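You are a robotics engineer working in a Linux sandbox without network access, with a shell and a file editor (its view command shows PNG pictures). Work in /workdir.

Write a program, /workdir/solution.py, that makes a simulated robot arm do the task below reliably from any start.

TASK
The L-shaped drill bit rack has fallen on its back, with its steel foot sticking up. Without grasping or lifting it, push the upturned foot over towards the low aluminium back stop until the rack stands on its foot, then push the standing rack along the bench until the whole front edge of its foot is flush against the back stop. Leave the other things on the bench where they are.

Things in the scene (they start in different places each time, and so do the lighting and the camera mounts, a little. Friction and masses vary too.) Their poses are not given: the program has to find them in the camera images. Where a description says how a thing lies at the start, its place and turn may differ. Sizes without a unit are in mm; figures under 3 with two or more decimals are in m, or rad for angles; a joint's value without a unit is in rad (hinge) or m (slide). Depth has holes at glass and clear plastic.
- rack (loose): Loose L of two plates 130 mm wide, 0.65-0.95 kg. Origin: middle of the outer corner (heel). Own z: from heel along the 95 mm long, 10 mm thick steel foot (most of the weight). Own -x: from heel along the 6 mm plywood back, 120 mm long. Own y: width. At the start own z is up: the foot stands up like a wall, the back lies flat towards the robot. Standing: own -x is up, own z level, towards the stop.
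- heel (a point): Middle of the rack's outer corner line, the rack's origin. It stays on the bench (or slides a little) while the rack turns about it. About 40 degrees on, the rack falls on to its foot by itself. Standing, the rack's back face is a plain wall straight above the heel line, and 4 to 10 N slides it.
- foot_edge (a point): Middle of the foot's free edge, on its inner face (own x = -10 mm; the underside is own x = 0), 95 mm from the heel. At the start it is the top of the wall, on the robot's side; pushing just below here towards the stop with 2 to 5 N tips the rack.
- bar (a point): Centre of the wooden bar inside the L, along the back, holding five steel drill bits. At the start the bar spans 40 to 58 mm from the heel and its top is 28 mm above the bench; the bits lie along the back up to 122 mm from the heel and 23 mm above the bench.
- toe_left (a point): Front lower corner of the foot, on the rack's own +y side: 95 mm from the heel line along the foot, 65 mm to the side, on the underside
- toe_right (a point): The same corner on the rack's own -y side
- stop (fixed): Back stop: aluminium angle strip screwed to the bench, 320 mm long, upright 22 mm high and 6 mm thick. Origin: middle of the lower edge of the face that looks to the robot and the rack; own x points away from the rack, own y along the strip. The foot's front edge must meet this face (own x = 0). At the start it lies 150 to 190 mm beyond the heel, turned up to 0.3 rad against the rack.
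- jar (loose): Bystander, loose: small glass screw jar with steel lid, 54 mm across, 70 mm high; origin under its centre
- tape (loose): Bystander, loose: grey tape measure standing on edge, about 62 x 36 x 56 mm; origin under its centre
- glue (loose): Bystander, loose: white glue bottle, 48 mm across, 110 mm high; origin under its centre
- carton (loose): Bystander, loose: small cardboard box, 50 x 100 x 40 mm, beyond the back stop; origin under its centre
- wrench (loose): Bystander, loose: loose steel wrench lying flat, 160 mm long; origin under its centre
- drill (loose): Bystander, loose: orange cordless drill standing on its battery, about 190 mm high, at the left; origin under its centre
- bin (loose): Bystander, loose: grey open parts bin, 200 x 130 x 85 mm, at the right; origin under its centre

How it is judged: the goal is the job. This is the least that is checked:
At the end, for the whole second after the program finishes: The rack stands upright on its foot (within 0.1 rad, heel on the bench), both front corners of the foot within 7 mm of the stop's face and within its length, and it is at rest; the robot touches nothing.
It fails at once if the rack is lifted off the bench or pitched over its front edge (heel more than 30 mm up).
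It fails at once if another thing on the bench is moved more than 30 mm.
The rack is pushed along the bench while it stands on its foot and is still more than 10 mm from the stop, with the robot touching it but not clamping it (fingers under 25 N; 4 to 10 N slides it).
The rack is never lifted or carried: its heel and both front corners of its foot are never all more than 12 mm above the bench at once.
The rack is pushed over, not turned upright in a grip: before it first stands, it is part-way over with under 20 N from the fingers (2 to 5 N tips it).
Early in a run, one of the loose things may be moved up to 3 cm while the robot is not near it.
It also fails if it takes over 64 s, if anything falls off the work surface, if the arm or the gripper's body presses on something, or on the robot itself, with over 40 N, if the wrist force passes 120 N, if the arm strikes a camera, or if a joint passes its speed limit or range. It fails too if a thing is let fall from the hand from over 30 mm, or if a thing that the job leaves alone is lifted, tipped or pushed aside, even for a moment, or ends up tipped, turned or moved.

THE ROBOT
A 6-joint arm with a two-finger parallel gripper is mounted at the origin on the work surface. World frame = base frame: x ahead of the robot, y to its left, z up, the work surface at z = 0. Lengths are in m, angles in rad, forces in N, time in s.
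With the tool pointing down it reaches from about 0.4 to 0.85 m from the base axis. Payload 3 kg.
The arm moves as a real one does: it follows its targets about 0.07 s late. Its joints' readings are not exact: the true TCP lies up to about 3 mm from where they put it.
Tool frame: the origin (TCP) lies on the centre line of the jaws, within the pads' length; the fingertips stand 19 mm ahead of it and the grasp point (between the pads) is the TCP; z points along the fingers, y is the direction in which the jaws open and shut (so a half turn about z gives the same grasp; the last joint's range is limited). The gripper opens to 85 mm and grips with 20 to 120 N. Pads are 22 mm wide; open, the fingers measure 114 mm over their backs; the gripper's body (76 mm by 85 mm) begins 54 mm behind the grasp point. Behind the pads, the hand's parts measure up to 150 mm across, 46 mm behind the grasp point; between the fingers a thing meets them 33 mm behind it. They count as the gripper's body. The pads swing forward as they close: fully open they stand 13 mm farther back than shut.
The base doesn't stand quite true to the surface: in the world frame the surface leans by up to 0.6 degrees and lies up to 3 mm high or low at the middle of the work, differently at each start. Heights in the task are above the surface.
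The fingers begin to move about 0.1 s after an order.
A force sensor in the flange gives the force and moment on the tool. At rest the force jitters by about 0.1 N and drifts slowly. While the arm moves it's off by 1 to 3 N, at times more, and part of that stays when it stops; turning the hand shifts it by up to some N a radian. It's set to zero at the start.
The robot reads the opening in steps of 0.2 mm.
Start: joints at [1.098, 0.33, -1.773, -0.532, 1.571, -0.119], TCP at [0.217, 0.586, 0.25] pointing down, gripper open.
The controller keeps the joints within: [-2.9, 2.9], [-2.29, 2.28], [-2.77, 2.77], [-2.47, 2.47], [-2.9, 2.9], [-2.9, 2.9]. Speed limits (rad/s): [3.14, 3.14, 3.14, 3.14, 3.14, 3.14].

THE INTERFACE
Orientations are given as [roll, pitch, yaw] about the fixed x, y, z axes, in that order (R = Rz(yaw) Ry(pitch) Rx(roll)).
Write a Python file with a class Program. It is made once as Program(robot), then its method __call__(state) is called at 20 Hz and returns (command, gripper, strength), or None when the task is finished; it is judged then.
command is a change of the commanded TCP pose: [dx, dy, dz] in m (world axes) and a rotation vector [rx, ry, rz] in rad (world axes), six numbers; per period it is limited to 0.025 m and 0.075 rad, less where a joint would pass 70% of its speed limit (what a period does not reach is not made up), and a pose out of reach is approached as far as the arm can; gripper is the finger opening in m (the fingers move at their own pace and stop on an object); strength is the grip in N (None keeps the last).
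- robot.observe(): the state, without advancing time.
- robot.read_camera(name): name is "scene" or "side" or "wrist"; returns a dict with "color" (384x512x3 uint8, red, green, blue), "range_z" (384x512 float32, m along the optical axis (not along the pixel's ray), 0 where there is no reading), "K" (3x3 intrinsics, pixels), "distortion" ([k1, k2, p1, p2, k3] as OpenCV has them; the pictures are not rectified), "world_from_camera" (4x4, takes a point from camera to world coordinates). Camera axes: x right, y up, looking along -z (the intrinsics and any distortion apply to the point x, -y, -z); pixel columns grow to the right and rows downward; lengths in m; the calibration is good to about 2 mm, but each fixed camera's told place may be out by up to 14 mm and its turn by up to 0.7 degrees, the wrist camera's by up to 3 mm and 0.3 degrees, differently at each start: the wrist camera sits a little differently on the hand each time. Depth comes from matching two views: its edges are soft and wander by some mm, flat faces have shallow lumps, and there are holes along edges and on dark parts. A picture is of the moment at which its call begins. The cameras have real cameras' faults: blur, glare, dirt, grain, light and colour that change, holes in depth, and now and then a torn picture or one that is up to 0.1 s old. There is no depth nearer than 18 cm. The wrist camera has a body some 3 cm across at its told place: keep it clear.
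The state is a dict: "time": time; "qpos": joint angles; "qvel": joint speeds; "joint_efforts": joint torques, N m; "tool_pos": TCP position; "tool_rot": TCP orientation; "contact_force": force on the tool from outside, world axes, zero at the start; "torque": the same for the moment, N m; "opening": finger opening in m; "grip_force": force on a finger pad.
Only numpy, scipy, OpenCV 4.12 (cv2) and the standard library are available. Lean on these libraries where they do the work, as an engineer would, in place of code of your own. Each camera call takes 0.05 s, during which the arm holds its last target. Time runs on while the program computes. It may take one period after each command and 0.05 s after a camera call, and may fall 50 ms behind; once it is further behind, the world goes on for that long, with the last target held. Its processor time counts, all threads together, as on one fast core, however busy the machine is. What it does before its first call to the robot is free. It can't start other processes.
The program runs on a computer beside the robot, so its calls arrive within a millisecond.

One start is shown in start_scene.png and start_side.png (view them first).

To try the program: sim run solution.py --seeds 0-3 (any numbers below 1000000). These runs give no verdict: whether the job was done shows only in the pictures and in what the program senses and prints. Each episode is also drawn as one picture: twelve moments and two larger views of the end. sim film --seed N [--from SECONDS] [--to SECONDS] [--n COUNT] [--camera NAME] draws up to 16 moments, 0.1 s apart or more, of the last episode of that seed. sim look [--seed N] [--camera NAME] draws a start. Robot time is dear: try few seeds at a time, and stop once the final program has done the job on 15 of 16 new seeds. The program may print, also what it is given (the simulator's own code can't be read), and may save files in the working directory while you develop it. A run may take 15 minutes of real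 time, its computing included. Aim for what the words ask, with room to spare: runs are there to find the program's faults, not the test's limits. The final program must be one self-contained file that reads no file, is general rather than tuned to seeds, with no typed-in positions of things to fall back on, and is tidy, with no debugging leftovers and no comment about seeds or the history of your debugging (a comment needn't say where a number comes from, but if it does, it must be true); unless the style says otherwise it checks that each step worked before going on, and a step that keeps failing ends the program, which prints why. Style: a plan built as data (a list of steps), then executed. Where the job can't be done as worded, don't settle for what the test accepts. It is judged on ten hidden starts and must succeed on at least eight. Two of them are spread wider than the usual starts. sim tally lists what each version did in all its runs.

View /workdir/start_scene.png

View /workdir/start_side.png

```bash
cd /workdir; ls -la; sim --help; nproc; python3 -c "import numpy, scipy, cv2; print(numpy.__version__, scipy.__version__, cv2.__version__)"; python3 -c "import matplotlib; print(matplotlib.__version__)"
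```

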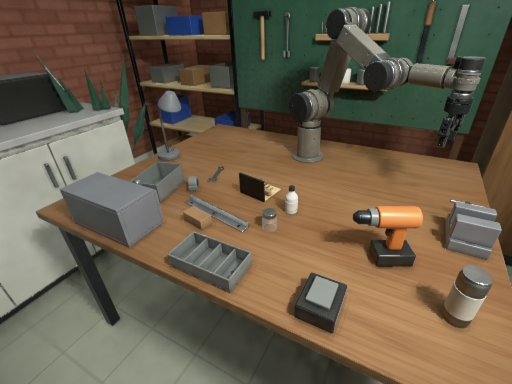

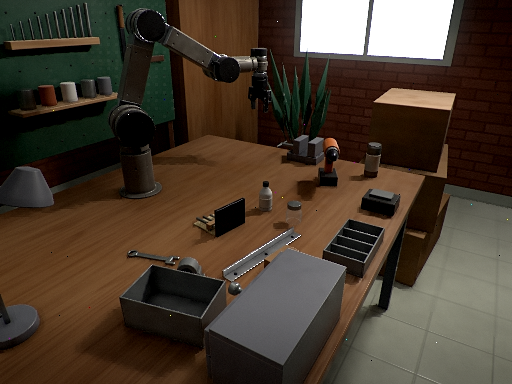

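```text
total 528
drwxr-xr-x  3 agent agent   4096 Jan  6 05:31 .
drwxr-xr-x 23 root  root    4096 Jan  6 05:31 ..
drwxr-xr-x  2 agent agent   4096 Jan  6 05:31 pics
-rw-r--r--  1 agent agent 245484 Jan  1  1970 start_scene.png
-rw-r--r--  1 agent agent 279636 Jan  1  1970 start_side.png
usage: sim [-h] {run,look,film,tally} ...

positional arguments:
  {run,look,film,tally}

options:
  -h, --help            show this help message and exit
4
2.3.5 1.16.1 4.12.0
Traceback (most recent call last):
  File "<string>", line 1, in <module>
    import matplotlib; print(matplotlib.__version__)
    ^^^^^^^^^^^^^^^^^
ModuleNotFoundError: No module named 'matplotlib'
```

```bash
cd /workdir; sim run --help; sim look --help; sim film --help; sim tally --help; ls pics; sim tally
```

```text
usage: sim run [-h] [--seeds SEEDS] [--film] program

positional arguments:
  program

options:
  -h, --help     show this help message and exit
  --seeds SEEDS
  --film
usage: sim look [-h] [--seed SEED] [--camera CAMERA]

options:
  -h, --help       show this help message and exit
  --seed SEED
  --camera CAMERA
usage: sim film [-h] [--seed SEED] [--from START] [--to STOP] [--n N]
                [--camera CAMERA]

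options:
  -h, --help       show this help message and exit
  --seed SEED
  --from START
  --to STOP
  --n N
  --camera CAMERA
usage: sim tally [-h] [program]

positional arguments:
  program

options:
  -h, --help  show this help message and exit
no runs yet
```

```bash
cd /workdir; for s in 1 2 3 4; do sim look --seed $s; done; sim look --seed 1 --camera wrist; sim look --seed 1 --camera side; ls pics
```

```text
picture: /workdir/pics/look_1.png
picture: /workdir/pics/look_2.png
picture: /workdir/pics/look_3.png
picture: /workdir/pics/look_4.png
picture: /workdir/pics/look_5.png
picture: /workdir/pics/look_6.png
look_1.png
look_2.png
look_3.png
look_4.png
look_5.png
look_6.png
```

```bash
cd /workdir; python3 -c "
import cv2,numpy as np
ims=[cv2.imread(f'pics/look_{i}.png') for i in range(1,7)]
print([i.shape for i in ims])
cv2.imwrite('pics/m.png',np.vstack([np.hstack(ims[:3]),np.hstack(ims[3:])]))
"
```

View /workdir/pics/m.png

```text
[(384, 512, 3), (384, 512, 3), (384, 512, 3), (384, 512, 3), (384, 512, 3), (384, 512, 3)]
```

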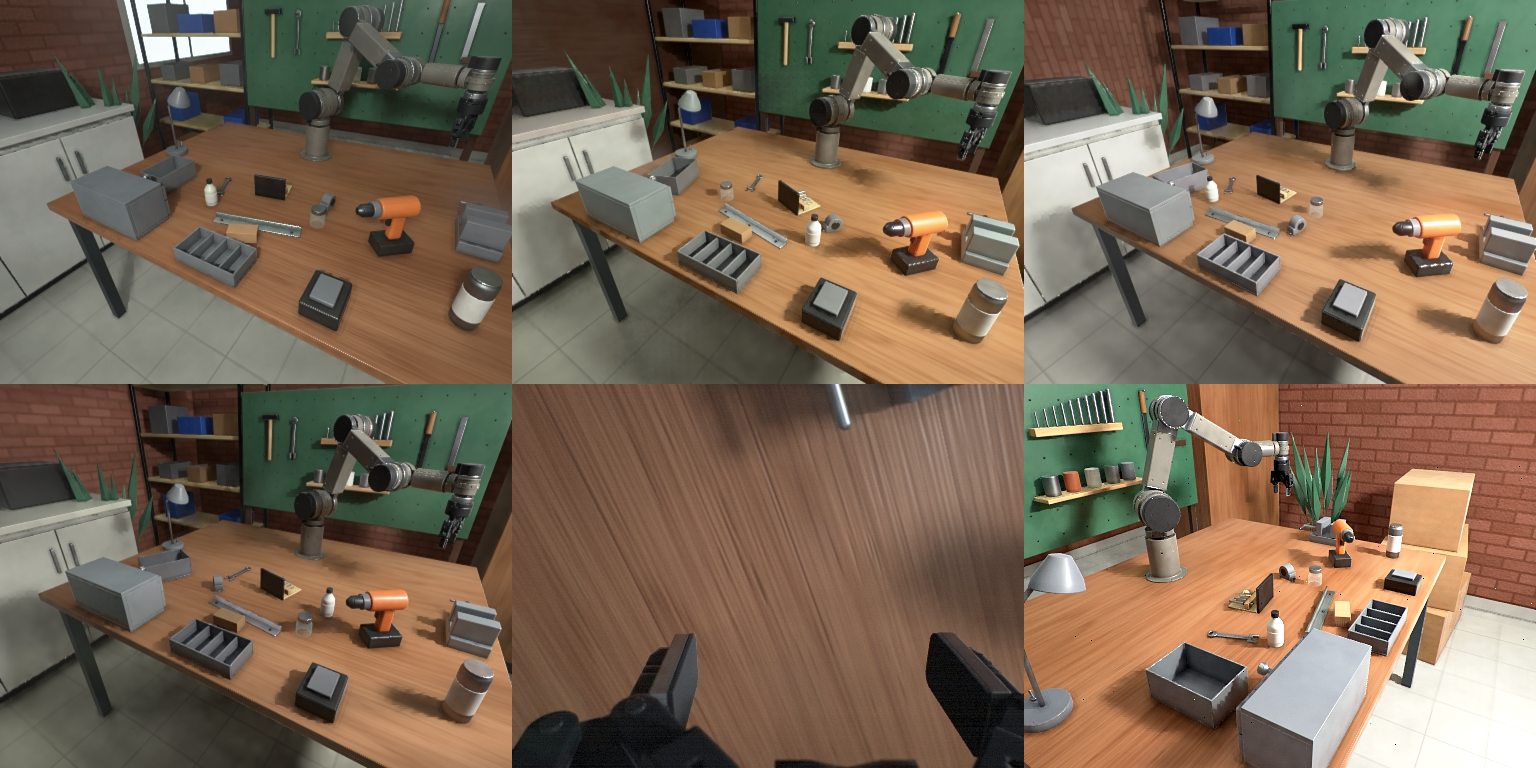

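```bash
mkdir -p /workdir/dev /workdir/data; cd /workdir; cat > dev/survey.py <<'E'
import numpy as np, pickle, os, time
from scipy.spatial.transform import Rotation as Rot
class Program:
    def __init__(s, robot):
        s.r=robot; s.g=s.run(); s.out={}
    def snap(s,tag,names):
        for n in names:
            s.out[tag+'_'+n]=dict(s.r.read_camera(n),state=s.r.observe())
    def move(s,p,R,v=0.35,w=1.0):
        p=np.array(p); p0=s.p.copy(); R0=s.R; rv=(R*R0.inv()).as_rotvec()
        T=max(np.linalg.norm(p-p0)/v,np.linalg.norm(rv)/w,0.3)*1.5; n=int(T/0.05)+1; a0=0
        for i in range(1,n+1):
            u=i/n; a=u*u*(3-2*u)
            yield np.r_[(p-p0)*(a-a0),rv*(a-a0)]; a0=a
        s.p=p; s.R=R
        for i in range(8): yield np.zeros(6)
    def run(s):
        st=s.r.observe(); print(st)
        s.p=np.array(st['tool_pos']); s.R=Rot.from_euler('xyz',st['tool_rot'])
        s.snap('0',['scene','side','wrist'])
        c=s.out['0_wrist']; T=np.eye(4); T[:3,:3]=s.R.as_matrix(); T[:3,3]=s.p
        np.set_printoptions(precision=4,suppress=True)
        print(np.linalg.inv(T)@c['world_from_camera'], c['K'], c['distortion'])
        for n in('scene','side'): print(s.out['0_'+n]['world_from_camera'],s.out['0_'+n]['K'],s.out['0_'+n]['distortion'])
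        print(s.R.as_matrix())
        Rd=Rot.from_euler('z',-np.arctan2(s.p[1],s.p[0]))*s.R
        yield from s.move([0.45,0.3,0.33],Rot.from_euler('z',0.5)*Rd)
        for i,p in enumerate([[0.52,0,0.30],[0.45,0,0.20],[0.62,0,0.2]]):
            yield from s.move(p,Rd)
            s.snap(str(i+1),['wrist']); print(s.r.observe())
        k=len(os.listdir('/workdir/data'))
        pickle.dump(s.out,open(f'/workdir/data/s{k}.pkl','wb'))
    def __call__(s,state):
        c=next(s.g,None)
        return None if c is None else (c,0.0,20)
E
sim run dev/survey.py --seeds 1; ls data pics
```

```text
seed 1: ran (7.5 s)
  peaks (forces smoothed over 0.04 s; joint_speed as a share of its limit): {'wrist_N': 2.66, 'joint_speed': 0.34}
  printed:
    {'time': 0.0, 'qpos': array([ 1.09814237,  0.33038898, -1.77327961, -0.53167735,  1.57080377,
           -0.11899597]), 'qvel': array([-0.00011831,  0.00010507, -0.00094522, -0.00074592,  0.00075003,
            0.00046764]), 'joint_efforts': array([-2.96384136e-01, -4.93389280e+01,  2.81221400e+01, -5.65901221e+00,
            1.68147349e-02,  2.40926132e-02]), 'tool_pos': array([0.21636367, 0.58612474, 0.24972829]), 'tool_rot': array([-3.14144341e+00,  1.18558404e-03,  1.21713843e+00]), 'contact_force': array([0., 0., 0.]), 'torque': array([0.01224127, 0.00816038, 0.00461265]), 'grip_force': 0.0, 'opening': 0.08547}
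    [[-0.0004  0.9536  0.3012  0.0769]
     [ 1.      0.0005 -0.0002 -0.0196]
     [-0.0004  0.3012 -0.9536 -0.1238]
     [ 0.      0.      0.      1.    ]] [[394.952   0.    253.036]
     [  0.    394.952 173.66 ]
     [  0.      0.      1.   ]] [0. 0. 0. 0. 0.]
    [[-0.5027 -0.4497  0.7383  1.3594]
     [ 0.8644 -0.2494  0.4366  0.4627]
     [-0.0122  0.8576  0.5141  0.6027]
     [ 0.      0.      0.      1.    ]] [[278.6347   0.     263.212 ]
     [  0.     278.6347 191.1213]
     [  0.       0.       1.    ]] [0. 0. 0. 0. 0.]
    [[ 0.8619 -0.2055  0.4636  1.1309]
     [ 0.5068  0.3803 -0.7737 -0.9662]
     [-0.0173  0.9018  0.4319  0.6368]
     [ 0.      0.      0.      1.    ]] [[370.4907   0.     255.6653]
     [  0.     370.3307 195.948 ]
     [  0.       0.       1.    ]] [-0.0074 -0.0532 -0.0006  0.      0.0362]
    [[ 0.3463  0.9381 -0.0006]
     [ 0.9381 -0.3463 -0.0011]
     [-0.0012 -0.0001 -1.    ]]
    {'time': 4.0, 'qpos': array([-0.1433, -0.0126, -2.0051, -0.4212,  1.5708, -0.1421]), 'qvel': array([-0.0002,  0.0027,  0.0012, -0.0038,  0.0002, -0.0022]), 'joint_efforts': array([-11.7489,   3.8969,  40.6434, -13.304 ,   0.0293,  -1.2956]), 'tool_pos': array([ 0.5199, -0.    ,  0.3005]), 'tool_rot': array([-3.1415,  0.0005, -0.0011]), 'contact_force': array([-7.1488,  1.094 , -0.5405]), 'torque': array([-0.0096,  0.0572, -0.0171]), 'grip_force': 0.0, 'opening': 0.0}
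    {'time': 5.0, 'qpos': array([-0.1651, -0.0117, -2.3948, -0.814 ,  1.5708, -0.1649]), 'qvel': array([-0.0012, -0.0004, -0.0076,  0.    ,  0.0001,  0.0001]), 'joint_efforts': array([-15.5309,   8.7937,   3.8625, -13.3346,   0.0081,  -1.344 ]), 'tool_pos': array([0.4509, 0.0001, 0.2014]), 'tool_rot': array([ 3.1413, -0.0017, -0.0001]), 'contact_force': array([-6.8667, -0.6978,  0.6338]), 'torque': array([-0.0002,  0.0105, -0.0355]), 'grip_force': 0.0, 'opening': 0.0}
    {'time': 6.2, 'qpos': array([-0.1207,  0.4   , -1.8621, -0.6915,  1.5708, -0.1205]), 'qvel': array([ 0.0079, -0.0001,  0.005 ,  0.0059, -0.0004,  0.0048]), 'joint_efforts': array([ 15.4187, -13.2376,  37.557 ,   2.0614,   0.0092,   1.3275]), 'tool_pos': array([ 0.62  , -0.0005,  0.2003]), 'tool_rot': array([ 3.1416, -0.0002, -0.0002]), 'contact_force': array([-7.6893,  0.5068,  0.0197]), 'torque': array([-0.0052,  0.0375, -0.0476]), 'grip_force': 0.0, 'opening': 0.0}
seed 1 drawn, picture: /workdir/pics/film_1_1.png
1 run
data:
s0.pkl

pics:
film_1_1.png
look_1.png
look_2.png
look_3.png
look_4.png
look_5.png
look_6.png
m.png
```

```bash
cd /workdir; cat > dev/vis.py <<'E'
import numpy as np,cv2,pickle,sys
def cloud(c):
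    K=c['K']; h,w=c['range_z'].shape
    uv=np.stack(np.meshgrid(np.arange(w),np.arange(h)),-1).reshape(-1,1,2).astype(np.float32)
    n=cv2.undistortPoints(uv,K,np.array(c['distortion'])).reshape(h,w,2)
    z=c['range_z']; P=np.stack([n[...,0]*z,-n[...,1]*z,-z],-1); T=c['world_from_camera']
    return P@T[:3,:3].T+T[:3,3], z>0
def hv(c,lo=-0.01,hi=0.12):
    P,ok=cloud(c); im=cv2.applyColorMap((np.clip((P[...,2]-lo)/(hi-lo),0,1)*255).astype(np.uint8),cv2.COLORMAP_TURBO); im[~ok]=0; return im
if __name__=='__main__':
    d=pickle.load(open(sys.argv[1],'rb')); ks=sys.argv[2:]
    cv2.imwrite('pics/m.png',np.vstack([np.hstack([d[k]['color'][...,::-1] for k in ks]),np.hstack([hv(d[k]) for k in ks])]))
E
python3 dev/vis.py data/s0.pkl 0_scene 0_side; cp pics/m.png pics/m2.png; python3 dev/vis.py data/s0.pkl 1_wrist 2_wrist 3_wrist
```

View /workdir/pics/m.png

View /workdir/pics/m2.png

View /workdir/pics/film_1_1.png

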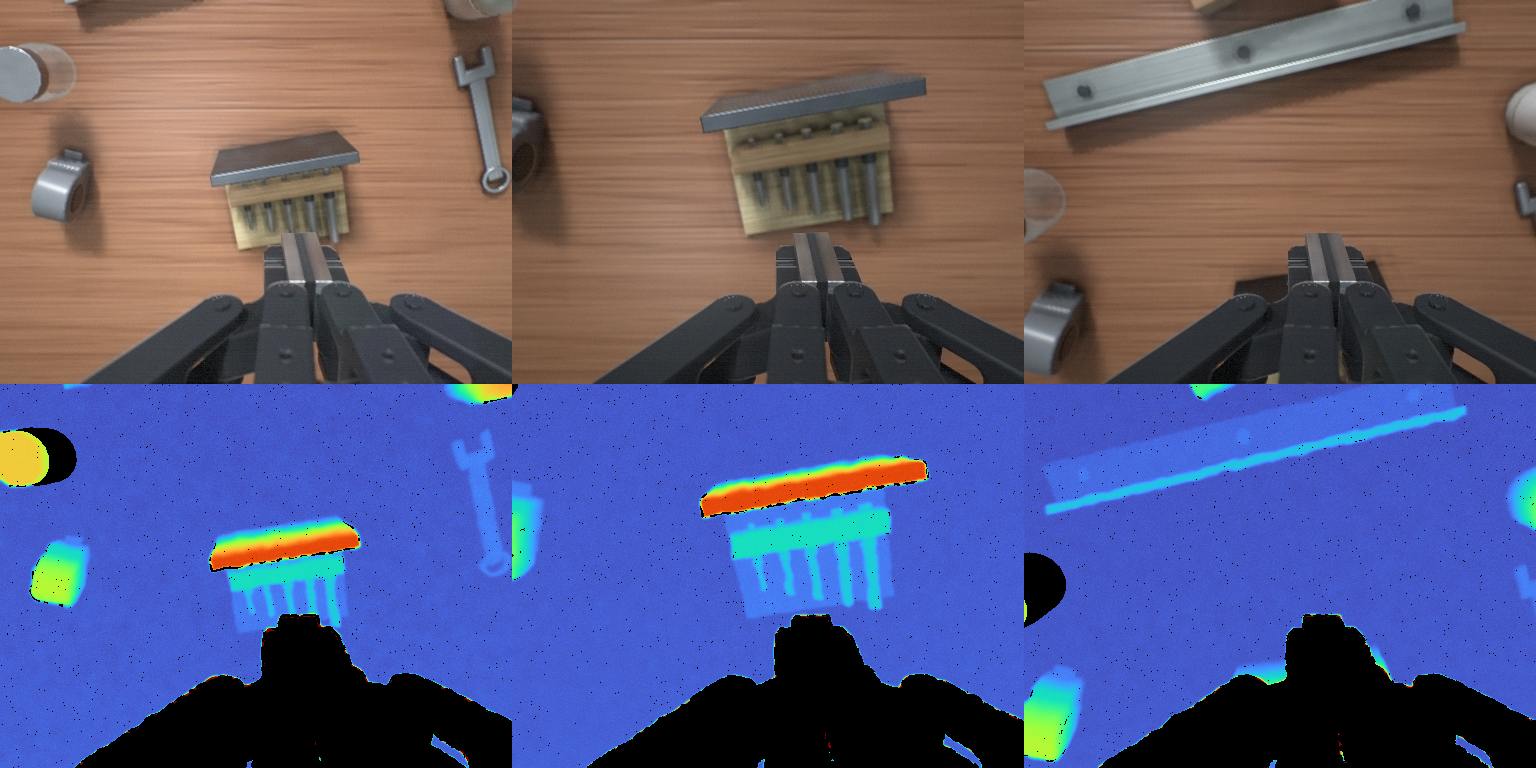

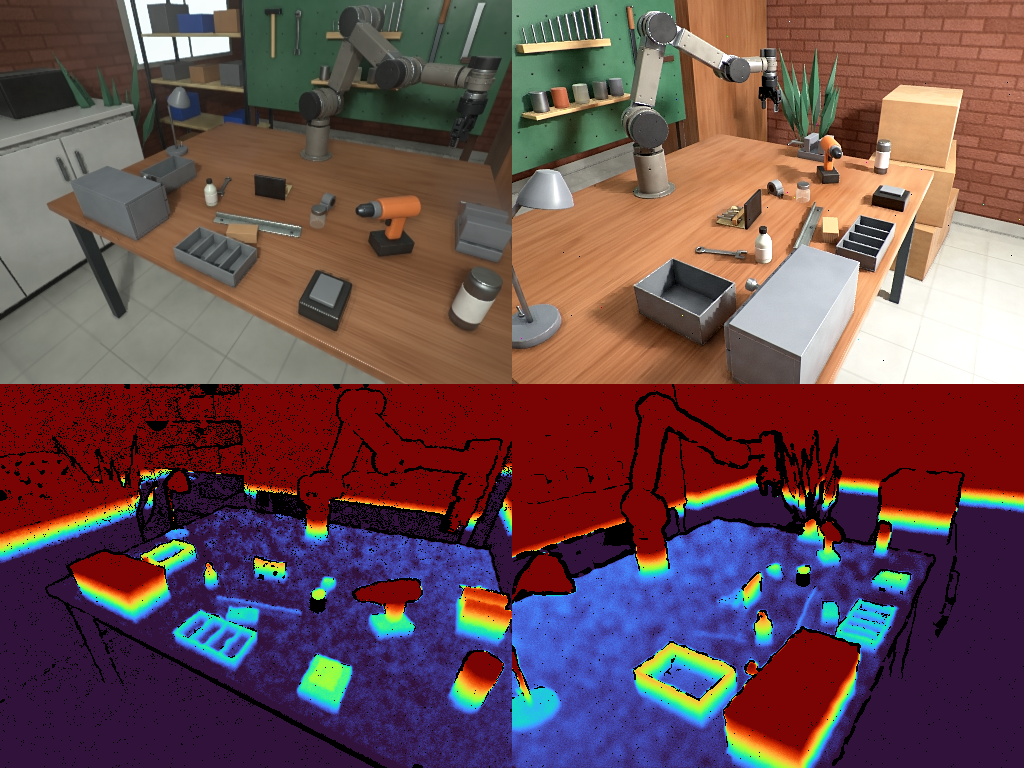

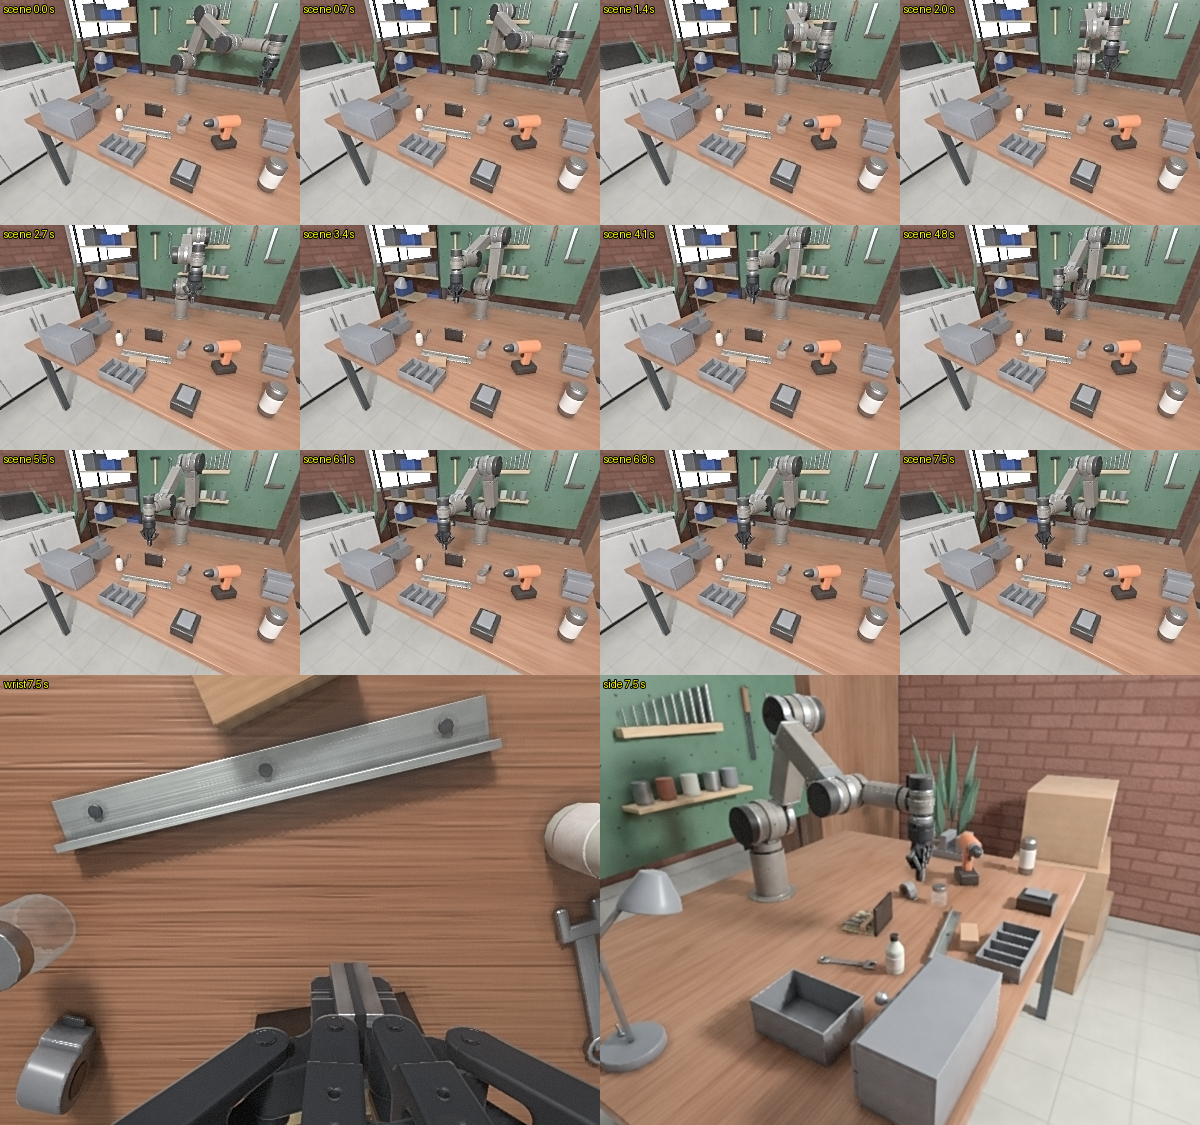

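```bash
cd /workdir; cat > dev/survey2.py <<'E'
import numpy as np, pickle, os, time
from scipy.spatial.transform import Rotation as Rot
def down(yaw,tilt=0,roll=0): return Rot.from_euler('z',yaw)*Rot.from_euler('y',-tilt)*Rot.from_euler('x',np.pi+roll)
class Program:
    def __init__(s, robot):
        s.r=robot; s.g=s.run(); s.out={'log':[]}
    def snap(s,tag,names):
        for n in names:
            s.out[tag+'_'+n]=dict(s.r.read_camera(n),state=s.r.observe())
    def move(s,p,R,v=0.35,w=1.0):
        p=np.array(p); p0=s.p.copy(); R0=s.R; rv=(R*R0.inv()).as_rotvec()
        T=max(np.linalg.norm(p-p0)/v,np.linalg.norm(rv)/w,0.3)*1.5; n=int(T/0.05)+1; a0=0
        for i in range(1,n+1):
            u=i/n; a=u*u*(3-2*u)
            yield np.r_[(p-p0)*(a-a0),rv*(a-a0)]; a0=a
        s.p=p; s.R=R
        for i in range(8): yield np.zeros(6)
    def run(s):
        st=s.r.observe()
        s.p=np.array(st['tool_pos']); s.R=Rot.from_euler('xyz',st['tool_rot'])
        s.snap('0',['scene','side','wrist'])
        yield from s.move([0.45,0.33,0.38],down(0.5,0.1))
        yield from s.move([0.55,0.0,0.42],down(0,0.3))
        s.snap('1',['wrist','side','scene'])
        yield from s.move([0.55,0.0,0.3],down(0.3,-0.2,0.3))
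        yield from s.move([0.5,0.0,0.2],down(0,0.35))
        s.snap('2',['wrist','side','scene'])
        k=len(os.listdir('/workdir/data'))
        pickle.dump(s.out,open(f'/workdir/data/s{k}.pkl','wb'))
    def __call__(s,state):
        s.out['log'].append(state)
        c=next(s.g,None)
        return None if c is None else (c,0.085,20)
E
sim run dev/survey2.py --seeds 2; python3 dev/vis.py data/s1.pkl 1_wrist 2_wrist 2_side
cat > dev/kin.py <<'E'
import numpy as np,pickle
from scipy.spatial.transform import Rotation as Rot
from scipy.optimize import least_squares
L=pickle.load(open('data/s1.pkl','rb'))['log']
Q=np.array([s['qpos'] for s in L]);P=np.array([s['tool_pos'] for s in L]);R=Rot.from_euler('xyz',[s['tool_rot'] for s in L])
e=Rot.from_euler
def frames(q,s5,s6):
    R1=e('z',q[:,0]);R2=R1*e('y',q[:,1]);R3=R2*e('y',-q[:,2]);R4=R3*e('y',q[:,3]-np.pi/2)
    R5=R4*e('x',s5*(q[:,4]-np.pi/2));R6=R5*e('x',np.pi)*e('z',s6*q[:,5])
    return R1,R2,R3,R4,R5,R6
for s5 in(1,-1):
  for s6 in(1,-1):
    F=frames(Q,s5,s6); er=(F[-1]*R.inv()).magnitude().max(); print(s5,s6,er)
    if er<0.02:
        cols=[np.tile([0,0,1.],(len(Q),1)),F[0].apply([1,0,0]),F[0].apply([0,1,0]),F[1].apply([0,0,1]),F[1].apply([1,0,0]),F[2].apply([0,0,1]),F[2].apply([1,0,0]),F[3].apply([1,0,0]),F[3].apply([0,0,1]),F[4].apply([0,1,0]),F[5].apply([0,0,1])]
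        A=np.stack([c.ravel() for c in cols],1); x=np.linalg.lstsq(A,P.ravel(),rcond=None)[0]; print(x.round(4),abs(A@x-P.ravel()).max())
for s in L[::6]: print(round(s['time'],2),s['contact_force'].round(1),s['torque'].round(2))
E
python3 dev/kin.py
```

View /workdir/pics/m.png

```text
seed 2: ran (8.55 s)
  peaks (forces smoothed over 0.04 s; joint_speed as a share of its limit): {'wrist_N': 1.27, 'joint_speed': 0.7}
seed 2 drawn, picture: /workdir/pics/film_2_2.png
1 run
1 1 2.978300355255151e-13
[ 0.2755  0.      0.0742  0.3619  0.      0.3148 -0.      0.232   0.
  0.      0.2079] 6.661338147750939e-16
1 -1 0.9927543395294406
-1 1 0.3395657967977383
-1 -1 1.0446059869297901
0.0 [0. 0. 0.] [-0.  0.  0.]
0.45 [-0.3 -0.1 -1.3] [0.02 0.02 0.01]
0.75 [ 0.4 -1.  -1.1] [-0.    0.03 -0.01]
1.05 [-0.2 -1.6  0.2] [-0.02  0.03 -0.01]
1.35 [-2.3 -1.7 -1.7] [-0.04  0.03 -0.02]
1.65 [-1.1 -1.7  0. ] [-0.04  0.02 -0.02]
1.95 [-1.5 -1.3 -0.6] [-0.01  0.05 -0.01]
2.25 [-2.8 -0.3 -0.4] [ 0.05  0.07 -0.02]
2.55 [-2.8 -1.1  0.5] [ 0.01  0.04 -0.03]
2.85 [-3.2 -0.2 -0.5] [-0.    0.1  -0.04]
3.15 [-0.5 -2.4  0.9] [-0.02  0.12 -0.03]
3.45 [-2.8 -0.5  0. ] [-0.03  0.18 -0.04]
3.75 [-3.2 -1.4  0.3] [ 0.01  0.17 -0.04]
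4.05 [-2.4 -1.7  0.4] [ 0.    0.19 -0.04]
4.5 [-4.6  0.6  2.2] [-0.02  0.13 -0.06]
4.8 [-1.1 -0.7 -0.7] [-0.09 -0.01 -0.02]
5.1 [-0.2 -2.9 -2.7] [-0.15 -0.19 -0.03]
5.4 [-2.  -1.3 -0.1] [-0.14 -0.2  -0.03]
5.7 [-1.  -1.5  2.7] [-0.13 -0.15 -0.03]
6.0 [-1.4 -2.1 -0.5] [-0.13 -0.09 -0.  ]
6.3 [-0.6 -2.3  0.2] [-0.07  0.08 -0.01]
6.6 [-3.6 -2.7 -0.9] [-0.    0.22 -0.04]
6.9 [-2.1 -1.5  0.1] [ 0.01  0.22 -0.03]
```

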